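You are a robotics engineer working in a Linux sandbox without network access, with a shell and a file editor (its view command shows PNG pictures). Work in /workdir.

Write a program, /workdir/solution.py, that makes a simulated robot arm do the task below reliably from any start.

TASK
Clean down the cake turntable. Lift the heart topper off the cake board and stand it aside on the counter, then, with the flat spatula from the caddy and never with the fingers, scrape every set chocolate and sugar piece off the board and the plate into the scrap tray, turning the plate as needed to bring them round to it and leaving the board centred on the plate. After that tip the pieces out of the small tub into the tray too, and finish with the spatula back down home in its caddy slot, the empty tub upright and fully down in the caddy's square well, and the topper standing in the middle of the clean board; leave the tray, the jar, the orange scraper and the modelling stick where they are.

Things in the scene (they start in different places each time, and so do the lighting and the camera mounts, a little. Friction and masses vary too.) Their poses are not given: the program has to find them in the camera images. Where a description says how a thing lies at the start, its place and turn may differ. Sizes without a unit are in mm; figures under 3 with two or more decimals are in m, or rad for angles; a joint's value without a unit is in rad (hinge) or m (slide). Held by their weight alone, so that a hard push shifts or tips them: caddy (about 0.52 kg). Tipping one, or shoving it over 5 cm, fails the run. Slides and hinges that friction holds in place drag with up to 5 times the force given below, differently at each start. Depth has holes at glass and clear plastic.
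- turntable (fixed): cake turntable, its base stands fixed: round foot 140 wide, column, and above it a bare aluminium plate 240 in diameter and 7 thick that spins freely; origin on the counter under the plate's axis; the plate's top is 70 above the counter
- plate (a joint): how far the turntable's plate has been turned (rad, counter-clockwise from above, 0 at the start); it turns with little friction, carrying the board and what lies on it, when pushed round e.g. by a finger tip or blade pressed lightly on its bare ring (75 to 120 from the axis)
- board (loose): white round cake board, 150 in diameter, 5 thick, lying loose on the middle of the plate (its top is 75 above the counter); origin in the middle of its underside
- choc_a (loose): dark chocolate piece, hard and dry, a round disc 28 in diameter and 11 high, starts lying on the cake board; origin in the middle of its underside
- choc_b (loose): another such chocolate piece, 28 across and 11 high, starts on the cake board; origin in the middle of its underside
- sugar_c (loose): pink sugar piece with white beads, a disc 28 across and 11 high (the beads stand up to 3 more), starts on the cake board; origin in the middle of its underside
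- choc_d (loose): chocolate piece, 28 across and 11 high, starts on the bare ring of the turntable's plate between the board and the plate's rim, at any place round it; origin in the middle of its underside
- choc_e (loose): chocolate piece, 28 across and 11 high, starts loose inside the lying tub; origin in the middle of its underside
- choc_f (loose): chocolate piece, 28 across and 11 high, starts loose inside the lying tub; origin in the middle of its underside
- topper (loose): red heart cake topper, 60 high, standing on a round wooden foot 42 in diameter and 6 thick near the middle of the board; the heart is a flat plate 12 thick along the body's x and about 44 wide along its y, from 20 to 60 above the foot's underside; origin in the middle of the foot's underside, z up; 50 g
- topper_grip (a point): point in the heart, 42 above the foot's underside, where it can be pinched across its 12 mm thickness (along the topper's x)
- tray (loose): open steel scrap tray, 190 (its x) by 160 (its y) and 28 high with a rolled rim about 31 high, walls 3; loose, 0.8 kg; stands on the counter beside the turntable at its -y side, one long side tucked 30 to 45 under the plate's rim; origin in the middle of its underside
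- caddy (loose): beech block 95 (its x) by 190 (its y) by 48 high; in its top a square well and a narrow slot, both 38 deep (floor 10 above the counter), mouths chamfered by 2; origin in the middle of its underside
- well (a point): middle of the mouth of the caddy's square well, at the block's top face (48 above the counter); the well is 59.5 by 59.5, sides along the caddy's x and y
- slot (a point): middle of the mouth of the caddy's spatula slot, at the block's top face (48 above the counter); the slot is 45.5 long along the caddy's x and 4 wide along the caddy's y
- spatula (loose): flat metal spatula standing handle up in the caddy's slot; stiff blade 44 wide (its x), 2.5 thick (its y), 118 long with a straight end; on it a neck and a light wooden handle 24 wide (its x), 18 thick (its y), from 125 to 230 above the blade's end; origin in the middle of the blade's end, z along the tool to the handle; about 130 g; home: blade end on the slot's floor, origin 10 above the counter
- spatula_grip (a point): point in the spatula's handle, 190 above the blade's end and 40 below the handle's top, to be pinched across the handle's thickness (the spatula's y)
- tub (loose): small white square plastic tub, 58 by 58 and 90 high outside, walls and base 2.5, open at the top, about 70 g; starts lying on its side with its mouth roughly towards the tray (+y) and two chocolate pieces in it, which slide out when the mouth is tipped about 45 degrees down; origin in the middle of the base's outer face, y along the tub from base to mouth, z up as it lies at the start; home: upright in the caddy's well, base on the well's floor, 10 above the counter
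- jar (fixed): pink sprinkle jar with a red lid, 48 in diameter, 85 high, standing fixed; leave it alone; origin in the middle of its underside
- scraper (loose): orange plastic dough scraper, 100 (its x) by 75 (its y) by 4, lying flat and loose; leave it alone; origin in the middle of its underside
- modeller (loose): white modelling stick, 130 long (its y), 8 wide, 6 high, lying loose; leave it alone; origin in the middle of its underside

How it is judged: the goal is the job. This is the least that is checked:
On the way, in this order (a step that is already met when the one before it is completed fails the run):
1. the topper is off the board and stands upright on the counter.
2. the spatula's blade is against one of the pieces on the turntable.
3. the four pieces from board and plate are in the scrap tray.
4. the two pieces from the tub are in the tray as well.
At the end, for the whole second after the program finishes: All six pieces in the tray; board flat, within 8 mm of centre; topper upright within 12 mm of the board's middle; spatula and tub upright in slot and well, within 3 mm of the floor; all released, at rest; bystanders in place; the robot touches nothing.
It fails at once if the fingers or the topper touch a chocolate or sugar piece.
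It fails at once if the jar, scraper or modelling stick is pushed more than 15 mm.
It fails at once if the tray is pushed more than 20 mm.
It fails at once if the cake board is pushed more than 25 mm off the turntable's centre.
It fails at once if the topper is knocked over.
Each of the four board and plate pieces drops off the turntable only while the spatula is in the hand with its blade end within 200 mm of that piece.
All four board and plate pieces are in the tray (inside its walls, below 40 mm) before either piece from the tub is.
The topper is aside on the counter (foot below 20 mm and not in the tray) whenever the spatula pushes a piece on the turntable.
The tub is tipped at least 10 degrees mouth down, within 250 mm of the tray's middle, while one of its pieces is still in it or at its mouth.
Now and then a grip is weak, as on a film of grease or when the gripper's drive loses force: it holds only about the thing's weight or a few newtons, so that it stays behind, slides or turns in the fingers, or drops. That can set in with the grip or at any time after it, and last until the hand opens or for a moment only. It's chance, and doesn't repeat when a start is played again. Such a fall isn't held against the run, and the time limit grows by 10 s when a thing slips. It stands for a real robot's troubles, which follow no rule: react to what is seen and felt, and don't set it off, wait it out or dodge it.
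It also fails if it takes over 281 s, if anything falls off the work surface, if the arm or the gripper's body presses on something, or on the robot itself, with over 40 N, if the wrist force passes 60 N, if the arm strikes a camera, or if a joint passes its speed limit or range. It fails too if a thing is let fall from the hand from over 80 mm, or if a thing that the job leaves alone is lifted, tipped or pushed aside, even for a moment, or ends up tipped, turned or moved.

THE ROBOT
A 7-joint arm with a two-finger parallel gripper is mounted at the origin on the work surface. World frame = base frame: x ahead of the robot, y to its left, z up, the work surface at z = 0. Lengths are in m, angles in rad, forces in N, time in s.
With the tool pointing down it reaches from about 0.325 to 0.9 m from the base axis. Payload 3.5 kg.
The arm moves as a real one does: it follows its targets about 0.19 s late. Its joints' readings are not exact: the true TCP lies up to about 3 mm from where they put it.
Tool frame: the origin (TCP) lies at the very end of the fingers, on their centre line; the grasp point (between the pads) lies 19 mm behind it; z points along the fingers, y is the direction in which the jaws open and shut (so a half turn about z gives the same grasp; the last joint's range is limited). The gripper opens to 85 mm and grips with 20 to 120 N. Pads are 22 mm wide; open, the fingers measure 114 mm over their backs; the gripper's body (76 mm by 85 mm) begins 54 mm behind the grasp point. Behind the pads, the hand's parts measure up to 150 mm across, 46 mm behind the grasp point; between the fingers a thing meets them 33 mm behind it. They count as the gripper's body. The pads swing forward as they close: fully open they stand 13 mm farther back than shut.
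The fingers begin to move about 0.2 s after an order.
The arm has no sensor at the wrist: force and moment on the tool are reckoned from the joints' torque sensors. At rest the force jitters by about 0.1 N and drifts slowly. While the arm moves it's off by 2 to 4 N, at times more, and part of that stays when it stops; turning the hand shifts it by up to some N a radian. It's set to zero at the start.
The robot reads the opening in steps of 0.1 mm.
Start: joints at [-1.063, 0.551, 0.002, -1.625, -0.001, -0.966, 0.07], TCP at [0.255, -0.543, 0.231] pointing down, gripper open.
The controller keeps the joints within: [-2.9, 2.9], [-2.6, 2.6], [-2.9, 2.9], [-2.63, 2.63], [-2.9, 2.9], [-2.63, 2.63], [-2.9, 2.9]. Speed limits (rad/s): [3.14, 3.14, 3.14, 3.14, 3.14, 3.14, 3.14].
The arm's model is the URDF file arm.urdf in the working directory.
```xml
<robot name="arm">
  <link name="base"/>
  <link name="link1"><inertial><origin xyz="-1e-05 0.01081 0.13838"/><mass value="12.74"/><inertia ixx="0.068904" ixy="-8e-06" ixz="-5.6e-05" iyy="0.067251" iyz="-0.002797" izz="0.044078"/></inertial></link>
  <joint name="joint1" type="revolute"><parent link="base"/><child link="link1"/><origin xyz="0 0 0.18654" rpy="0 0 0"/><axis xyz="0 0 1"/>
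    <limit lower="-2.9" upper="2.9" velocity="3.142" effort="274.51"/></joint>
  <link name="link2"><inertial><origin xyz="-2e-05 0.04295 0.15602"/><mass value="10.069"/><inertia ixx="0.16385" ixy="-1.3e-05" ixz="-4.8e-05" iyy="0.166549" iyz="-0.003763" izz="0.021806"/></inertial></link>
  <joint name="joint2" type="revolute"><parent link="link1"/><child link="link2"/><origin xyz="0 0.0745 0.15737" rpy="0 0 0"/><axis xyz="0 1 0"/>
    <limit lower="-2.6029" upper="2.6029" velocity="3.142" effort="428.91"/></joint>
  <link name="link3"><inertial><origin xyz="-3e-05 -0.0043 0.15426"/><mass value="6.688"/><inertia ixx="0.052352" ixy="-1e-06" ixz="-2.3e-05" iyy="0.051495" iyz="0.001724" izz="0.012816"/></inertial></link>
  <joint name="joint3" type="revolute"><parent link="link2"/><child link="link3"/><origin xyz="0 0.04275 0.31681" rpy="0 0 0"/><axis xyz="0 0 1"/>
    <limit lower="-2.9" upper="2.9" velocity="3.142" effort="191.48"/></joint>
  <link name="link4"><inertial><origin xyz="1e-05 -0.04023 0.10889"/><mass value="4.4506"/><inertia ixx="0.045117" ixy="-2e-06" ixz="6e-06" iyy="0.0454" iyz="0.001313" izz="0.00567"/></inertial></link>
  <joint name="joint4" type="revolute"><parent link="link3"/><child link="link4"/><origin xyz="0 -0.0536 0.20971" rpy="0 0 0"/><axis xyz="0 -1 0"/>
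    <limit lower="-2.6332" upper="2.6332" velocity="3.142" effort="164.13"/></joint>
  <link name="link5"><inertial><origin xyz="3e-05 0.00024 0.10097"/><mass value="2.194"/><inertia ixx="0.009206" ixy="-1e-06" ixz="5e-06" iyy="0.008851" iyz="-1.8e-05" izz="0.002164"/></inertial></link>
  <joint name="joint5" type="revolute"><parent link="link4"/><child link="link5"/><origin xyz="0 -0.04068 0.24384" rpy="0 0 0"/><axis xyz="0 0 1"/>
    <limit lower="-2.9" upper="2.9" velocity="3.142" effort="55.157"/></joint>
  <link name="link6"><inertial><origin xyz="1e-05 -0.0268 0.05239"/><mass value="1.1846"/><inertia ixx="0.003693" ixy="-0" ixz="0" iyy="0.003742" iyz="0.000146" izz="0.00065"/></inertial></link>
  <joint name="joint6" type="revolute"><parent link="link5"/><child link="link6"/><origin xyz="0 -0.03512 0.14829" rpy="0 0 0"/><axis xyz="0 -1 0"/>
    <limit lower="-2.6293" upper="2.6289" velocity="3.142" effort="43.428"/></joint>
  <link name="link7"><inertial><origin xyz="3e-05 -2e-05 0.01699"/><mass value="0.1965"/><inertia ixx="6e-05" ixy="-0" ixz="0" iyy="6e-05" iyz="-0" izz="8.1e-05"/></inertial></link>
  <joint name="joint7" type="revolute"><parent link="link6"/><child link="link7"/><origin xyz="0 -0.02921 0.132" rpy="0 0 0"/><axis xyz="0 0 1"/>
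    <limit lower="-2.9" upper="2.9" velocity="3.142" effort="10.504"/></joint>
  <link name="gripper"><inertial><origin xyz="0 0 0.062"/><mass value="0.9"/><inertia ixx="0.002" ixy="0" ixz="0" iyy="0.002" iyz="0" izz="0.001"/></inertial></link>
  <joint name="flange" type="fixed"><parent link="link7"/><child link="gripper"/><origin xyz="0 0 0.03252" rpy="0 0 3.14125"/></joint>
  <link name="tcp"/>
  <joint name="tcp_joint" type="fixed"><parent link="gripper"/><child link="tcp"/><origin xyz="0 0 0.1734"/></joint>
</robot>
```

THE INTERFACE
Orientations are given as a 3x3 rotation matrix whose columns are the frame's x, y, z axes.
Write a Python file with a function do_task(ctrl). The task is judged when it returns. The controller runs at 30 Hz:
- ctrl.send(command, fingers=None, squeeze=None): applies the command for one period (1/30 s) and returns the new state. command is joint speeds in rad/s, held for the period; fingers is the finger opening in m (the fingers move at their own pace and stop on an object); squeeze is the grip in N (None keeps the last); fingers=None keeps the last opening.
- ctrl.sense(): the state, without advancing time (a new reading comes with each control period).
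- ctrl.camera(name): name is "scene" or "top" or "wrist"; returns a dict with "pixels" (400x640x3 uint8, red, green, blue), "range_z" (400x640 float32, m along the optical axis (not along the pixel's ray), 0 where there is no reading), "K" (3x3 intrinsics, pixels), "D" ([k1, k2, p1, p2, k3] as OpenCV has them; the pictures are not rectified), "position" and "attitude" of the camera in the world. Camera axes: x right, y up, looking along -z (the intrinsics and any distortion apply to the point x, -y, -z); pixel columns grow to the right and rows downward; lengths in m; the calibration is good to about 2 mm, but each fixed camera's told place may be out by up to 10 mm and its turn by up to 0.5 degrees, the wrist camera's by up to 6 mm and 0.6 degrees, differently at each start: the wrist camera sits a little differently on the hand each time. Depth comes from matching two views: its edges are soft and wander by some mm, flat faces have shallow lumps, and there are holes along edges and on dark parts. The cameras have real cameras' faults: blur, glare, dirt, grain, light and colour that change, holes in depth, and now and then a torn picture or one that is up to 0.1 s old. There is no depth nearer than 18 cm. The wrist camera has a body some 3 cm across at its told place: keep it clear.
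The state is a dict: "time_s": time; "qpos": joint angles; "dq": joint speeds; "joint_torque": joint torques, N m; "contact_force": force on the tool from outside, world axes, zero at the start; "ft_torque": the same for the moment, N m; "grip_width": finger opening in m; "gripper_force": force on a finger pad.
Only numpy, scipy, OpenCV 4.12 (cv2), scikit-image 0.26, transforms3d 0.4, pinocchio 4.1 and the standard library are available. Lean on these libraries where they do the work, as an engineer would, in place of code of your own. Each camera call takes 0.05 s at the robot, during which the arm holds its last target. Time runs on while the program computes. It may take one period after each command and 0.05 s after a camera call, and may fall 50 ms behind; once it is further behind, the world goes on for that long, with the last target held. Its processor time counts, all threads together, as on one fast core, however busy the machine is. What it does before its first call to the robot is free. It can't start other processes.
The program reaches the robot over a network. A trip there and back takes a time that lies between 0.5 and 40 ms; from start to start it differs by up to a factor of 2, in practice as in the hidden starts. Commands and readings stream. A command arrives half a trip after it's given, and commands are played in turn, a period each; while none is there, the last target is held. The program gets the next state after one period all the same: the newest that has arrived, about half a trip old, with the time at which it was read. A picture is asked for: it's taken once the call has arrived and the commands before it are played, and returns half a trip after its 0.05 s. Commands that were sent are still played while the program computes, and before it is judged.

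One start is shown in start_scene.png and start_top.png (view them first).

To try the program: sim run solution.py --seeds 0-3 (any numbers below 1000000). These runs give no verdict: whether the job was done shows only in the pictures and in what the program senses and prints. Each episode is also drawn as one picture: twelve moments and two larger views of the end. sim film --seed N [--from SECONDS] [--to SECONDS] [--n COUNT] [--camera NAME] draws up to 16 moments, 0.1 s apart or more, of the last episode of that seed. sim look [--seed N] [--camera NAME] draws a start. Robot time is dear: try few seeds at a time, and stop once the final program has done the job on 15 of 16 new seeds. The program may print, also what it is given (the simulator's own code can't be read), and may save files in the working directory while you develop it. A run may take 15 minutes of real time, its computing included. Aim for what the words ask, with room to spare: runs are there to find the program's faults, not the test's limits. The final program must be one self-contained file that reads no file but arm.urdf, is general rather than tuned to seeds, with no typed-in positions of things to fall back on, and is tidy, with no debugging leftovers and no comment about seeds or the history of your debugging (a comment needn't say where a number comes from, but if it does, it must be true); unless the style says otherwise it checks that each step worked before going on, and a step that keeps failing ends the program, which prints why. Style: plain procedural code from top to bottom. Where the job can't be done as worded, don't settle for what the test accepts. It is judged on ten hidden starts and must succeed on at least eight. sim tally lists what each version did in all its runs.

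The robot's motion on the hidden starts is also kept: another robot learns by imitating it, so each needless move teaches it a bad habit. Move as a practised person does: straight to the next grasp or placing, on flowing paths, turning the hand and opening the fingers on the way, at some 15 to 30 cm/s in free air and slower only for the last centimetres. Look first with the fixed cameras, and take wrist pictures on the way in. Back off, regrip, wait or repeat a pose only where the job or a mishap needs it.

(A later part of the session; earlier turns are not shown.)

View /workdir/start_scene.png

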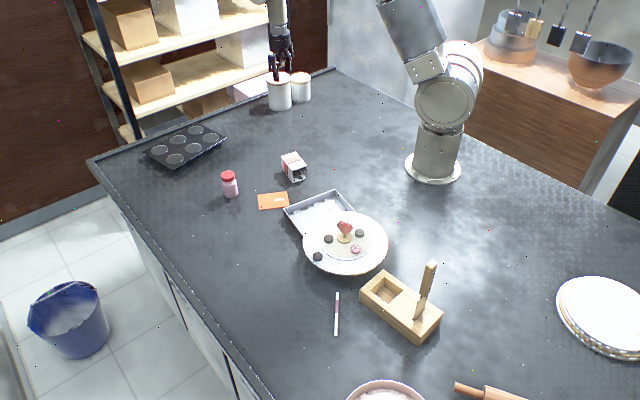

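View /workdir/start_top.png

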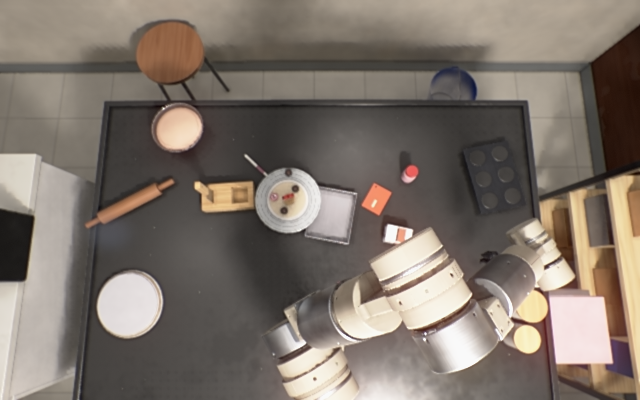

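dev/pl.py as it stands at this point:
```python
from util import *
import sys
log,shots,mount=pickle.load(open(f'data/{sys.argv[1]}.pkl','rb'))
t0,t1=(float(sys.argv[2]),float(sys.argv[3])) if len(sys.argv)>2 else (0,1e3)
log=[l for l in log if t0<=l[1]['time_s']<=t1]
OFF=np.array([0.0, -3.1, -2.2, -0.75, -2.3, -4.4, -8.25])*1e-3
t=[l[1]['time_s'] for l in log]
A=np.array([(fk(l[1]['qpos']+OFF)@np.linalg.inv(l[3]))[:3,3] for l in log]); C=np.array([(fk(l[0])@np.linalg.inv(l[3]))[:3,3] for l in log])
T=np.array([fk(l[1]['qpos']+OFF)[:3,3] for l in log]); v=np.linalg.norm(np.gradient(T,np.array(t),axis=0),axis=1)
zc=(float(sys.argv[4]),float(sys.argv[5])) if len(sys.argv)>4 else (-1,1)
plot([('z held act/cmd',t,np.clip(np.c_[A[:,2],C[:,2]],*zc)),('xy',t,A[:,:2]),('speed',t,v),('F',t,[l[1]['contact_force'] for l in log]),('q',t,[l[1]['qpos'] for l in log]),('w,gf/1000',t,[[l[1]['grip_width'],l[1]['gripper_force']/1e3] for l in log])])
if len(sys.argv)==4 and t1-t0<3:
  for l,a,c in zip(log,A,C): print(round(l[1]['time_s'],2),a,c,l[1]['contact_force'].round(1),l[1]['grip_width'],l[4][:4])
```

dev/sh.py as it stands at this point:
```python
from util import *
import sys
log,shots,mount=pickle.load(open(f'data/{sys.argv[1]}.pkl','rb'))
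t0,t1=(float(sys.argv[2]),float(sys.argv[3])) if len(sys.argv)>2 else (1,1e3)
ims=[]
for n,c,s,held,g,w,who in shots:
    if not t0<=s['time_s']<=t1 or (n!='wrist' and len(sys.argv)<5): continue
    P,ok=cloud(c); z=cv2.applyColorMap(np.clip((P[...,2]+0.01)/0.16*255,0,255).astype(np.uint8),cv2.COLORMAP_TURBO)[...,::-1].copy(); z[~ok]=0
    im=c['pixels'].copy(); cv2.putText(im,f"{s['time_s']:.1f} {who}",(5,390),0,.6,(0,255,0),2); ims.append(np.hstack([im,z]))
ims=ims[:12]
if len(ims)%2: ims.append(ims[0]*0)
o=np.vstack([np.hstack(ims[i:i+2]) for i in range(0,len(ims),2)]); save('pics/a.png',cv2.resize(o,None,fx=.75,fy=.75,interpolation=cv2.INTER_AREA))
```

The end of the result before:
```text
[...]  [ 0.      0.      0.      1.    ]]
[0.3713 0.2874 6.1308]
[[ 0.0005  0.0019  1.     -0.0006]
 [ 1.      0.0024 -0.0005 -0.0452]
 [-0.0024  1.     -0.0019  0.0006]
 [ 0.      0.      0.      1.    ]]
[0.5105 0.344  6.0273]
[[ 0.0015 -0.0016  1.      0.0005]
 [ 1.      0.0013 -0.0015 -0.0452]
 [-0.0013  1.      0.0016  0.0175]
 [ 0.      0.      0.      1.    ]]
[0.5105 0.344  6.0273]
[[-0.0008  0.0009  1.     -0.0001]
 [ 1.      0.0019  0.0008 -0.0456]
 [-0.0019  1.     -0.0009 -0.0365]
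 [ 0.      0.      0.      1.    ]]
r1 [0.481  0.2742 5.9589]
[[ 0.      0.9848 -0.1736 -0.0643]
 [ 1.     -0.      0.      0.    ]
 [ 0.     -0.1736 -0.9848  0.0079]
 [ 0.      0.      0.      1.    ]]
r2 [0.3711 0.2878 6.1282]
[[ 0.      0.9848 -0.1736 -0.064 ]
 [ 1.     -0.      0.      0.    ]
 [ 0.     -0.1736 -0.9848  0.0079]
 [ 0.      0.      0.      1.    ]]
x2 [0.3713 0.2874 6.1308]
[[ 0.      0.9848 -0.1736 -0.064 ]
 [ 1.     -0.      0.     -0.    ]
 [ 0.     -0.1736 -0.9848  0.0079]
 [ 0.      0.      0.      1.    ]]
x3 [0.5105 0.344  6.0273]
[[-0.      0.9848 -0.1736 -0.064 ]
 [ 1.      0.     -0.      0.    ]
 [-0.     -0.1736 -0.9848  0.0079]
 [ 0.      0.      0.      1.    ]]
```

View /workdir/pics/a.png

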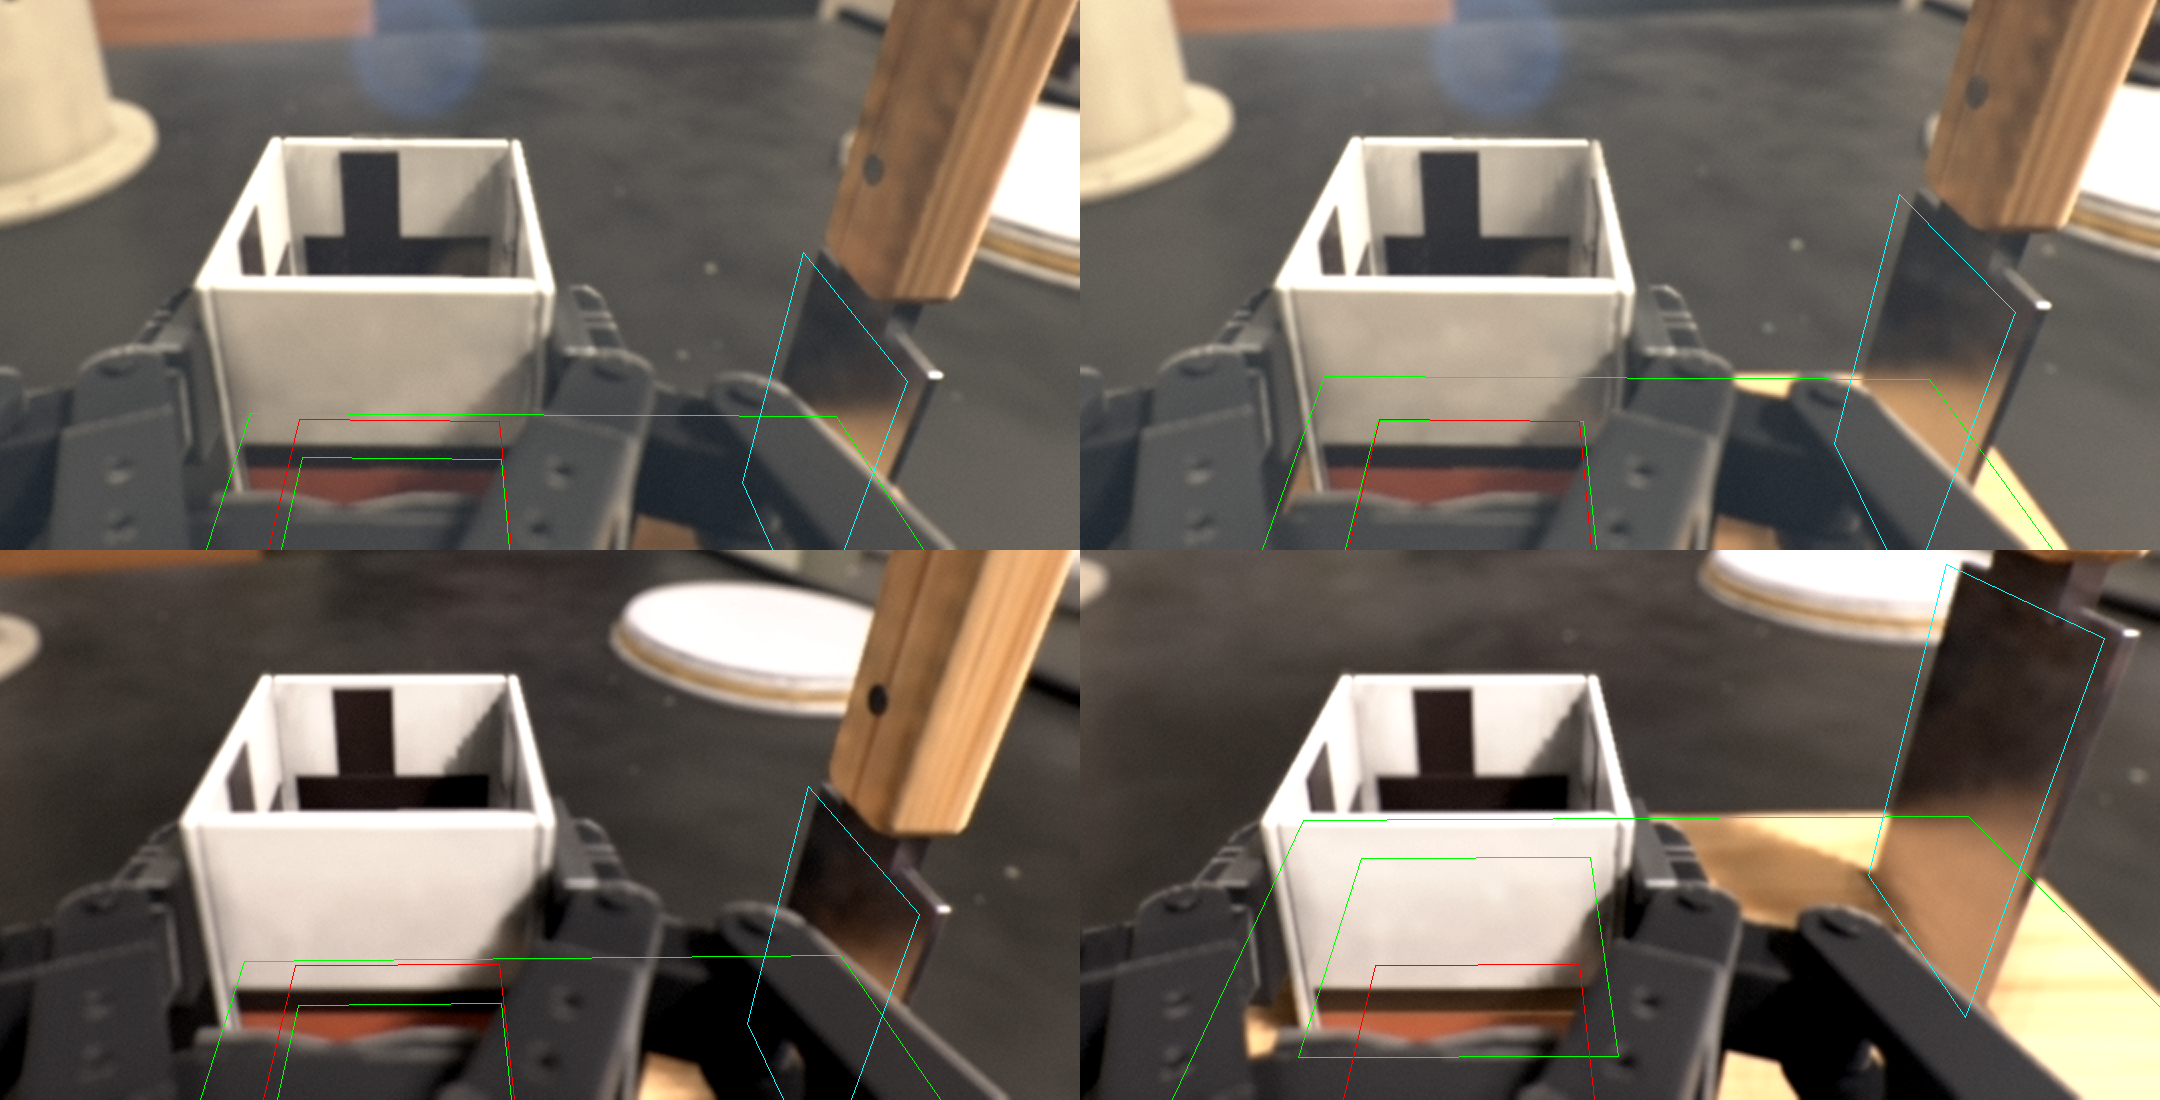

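```bash
cd /workdir; python3 dev/pl.py r0 15.5 24 0.066 0.075; sim film --seed 0 --from 16 --to 21.5 --n 12 --camera wrist; python3 - <<'E'
import pickle,numpy as np
np.set_printoptions(precision=4,suppress=True,linewidth=200)
log,shots,m=pickle.load(open(f'data/r0.pkl','rb')); print(shots[-1][5]['obstacles'], np.linalg.inv(log[-1][3]))
log,shots,m=pickle.load(open(f'data/r3.pkl','rb')); print([(round(l[1]['time_s'],2),round(l[1]['gripper_force'],1)) for l in log if 12.5<l[1]['time_s']<13.4])
E
python3 dev/sh.py r0 14 60
```

View /workdir/pics/p.png

View /workdir/pics/a.png

```text
picture: /workdir/pics/part_1_0.png
{'turntable': (array([ 0.5787, -0.0046,  0.    ]), (0.12, 0.12, 0.12), 0.075), 'caddy': (array([0.5791, 0.327 , 6.1957]), (0.0475, 0.095, 0.0), 0.048), 'spatula': (array([0.5839, 0.3818, 6.1957]), (0.022, 0.012, 0.0), 0.24000000000000002), 'tub': (array([ 0.5787, -0.3646,  2.9671]), (0.029, 0.045, 0.0), 0.058), 'jar': (array([ 0.6737, -0.3596,  0.    ]), (0.024, 0.024, 0.024), 0.085), 'tray': (array([ 0.5984, -0.1702,  0.0635]), (0.095, 0.08, 0.0), 0.031), 'clutter 1': (array([ 0.0982, -0.6914,  0.095 ]), (0.11118618774414063, 0.03830169296264648, 0.0), np.float32(0.13241774)), 'clutter 2': (array([0.0862, 0.7029, 1.1071]), (0.06649187088012695, 0.037422985076904294, 0.0), np.float32(0.031762004)), 'clutter 3': (array([0.1329, 0.6174, 1.2925]), (0.036249528884887694, 0.054449802398681635, 0.0), np.float32(0.030045984)), 'clutter 4': (array([0.1337, 0.6679, 1.5708]), (0.0125, 0.01, 0.0), np.float32(0.027974356)), 'clutter 5': (array([ 0.2037,  0.6829, -0.    ]), (0.059999992370605465, 0.07249998474121094, 0.0), np.float32(0.031142592)), 'clutter 6': (array([0.1712, 0.6279, 1.5708]), (0.0125, 0.0175, 0.0), np.float32(0.02763255)), 'clutter 7': (array([ 0.1862, -0.7296,  1.5708]), (0.01, 0.0125, 0.0), np.float32(0.13229781)), 'clutter 8': (array([ 0.6155, -0.6693,  0.1419]), (0.12556171417236328, 0.08348884582519532, 0.0), np.float32(0.037277676)), 'clutter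 9': (array([0.5643, 0.6208, 0.588 ]), (0.03065488433837891, 0.0854315414428711, 0.0), np.float32(0.051083893)), 'clutter 10': (array([0.751 , 0.4618, 0.8851]), (0.04299426651000976, 0.09207019805908204, 0.0), np.float32(0.07629965)), 'topper': (array([0.4562, 0.1729, 2.6323]), (0.023, 0.023, 0.023), 0.06)} [[1. 0. 0. 0.]
 [0. 1. 0. 0.]
 [0. 0. 1. 0.]
 [0. 0. 0. 1.]]
[(12.52, 0.1), (12.55, 0.0), (12.58, 41.0), (12.62, 39.9), (12.65, 40.5), (12.68, 40.5), (12.72, 40.3), (12.75, 40.3), (12.78, 40.3), (12.82, 40.3), (12.85, 28.2), (12.88, 9.4), (12.92, 5.8), (12.95, 4.9), (12.98, 4.6), (13.02, 4.7), (13.05, 4.0), (13.08, 2.6), (13.12, 1.4), (13.15, 1.9), (13.18, 2.7), (13.22, 3.8), (13.25, 0.0), (13.28, 0.0), (13.32, 0.0), (13.35, 0.0), (13.38, 0.0)]
```

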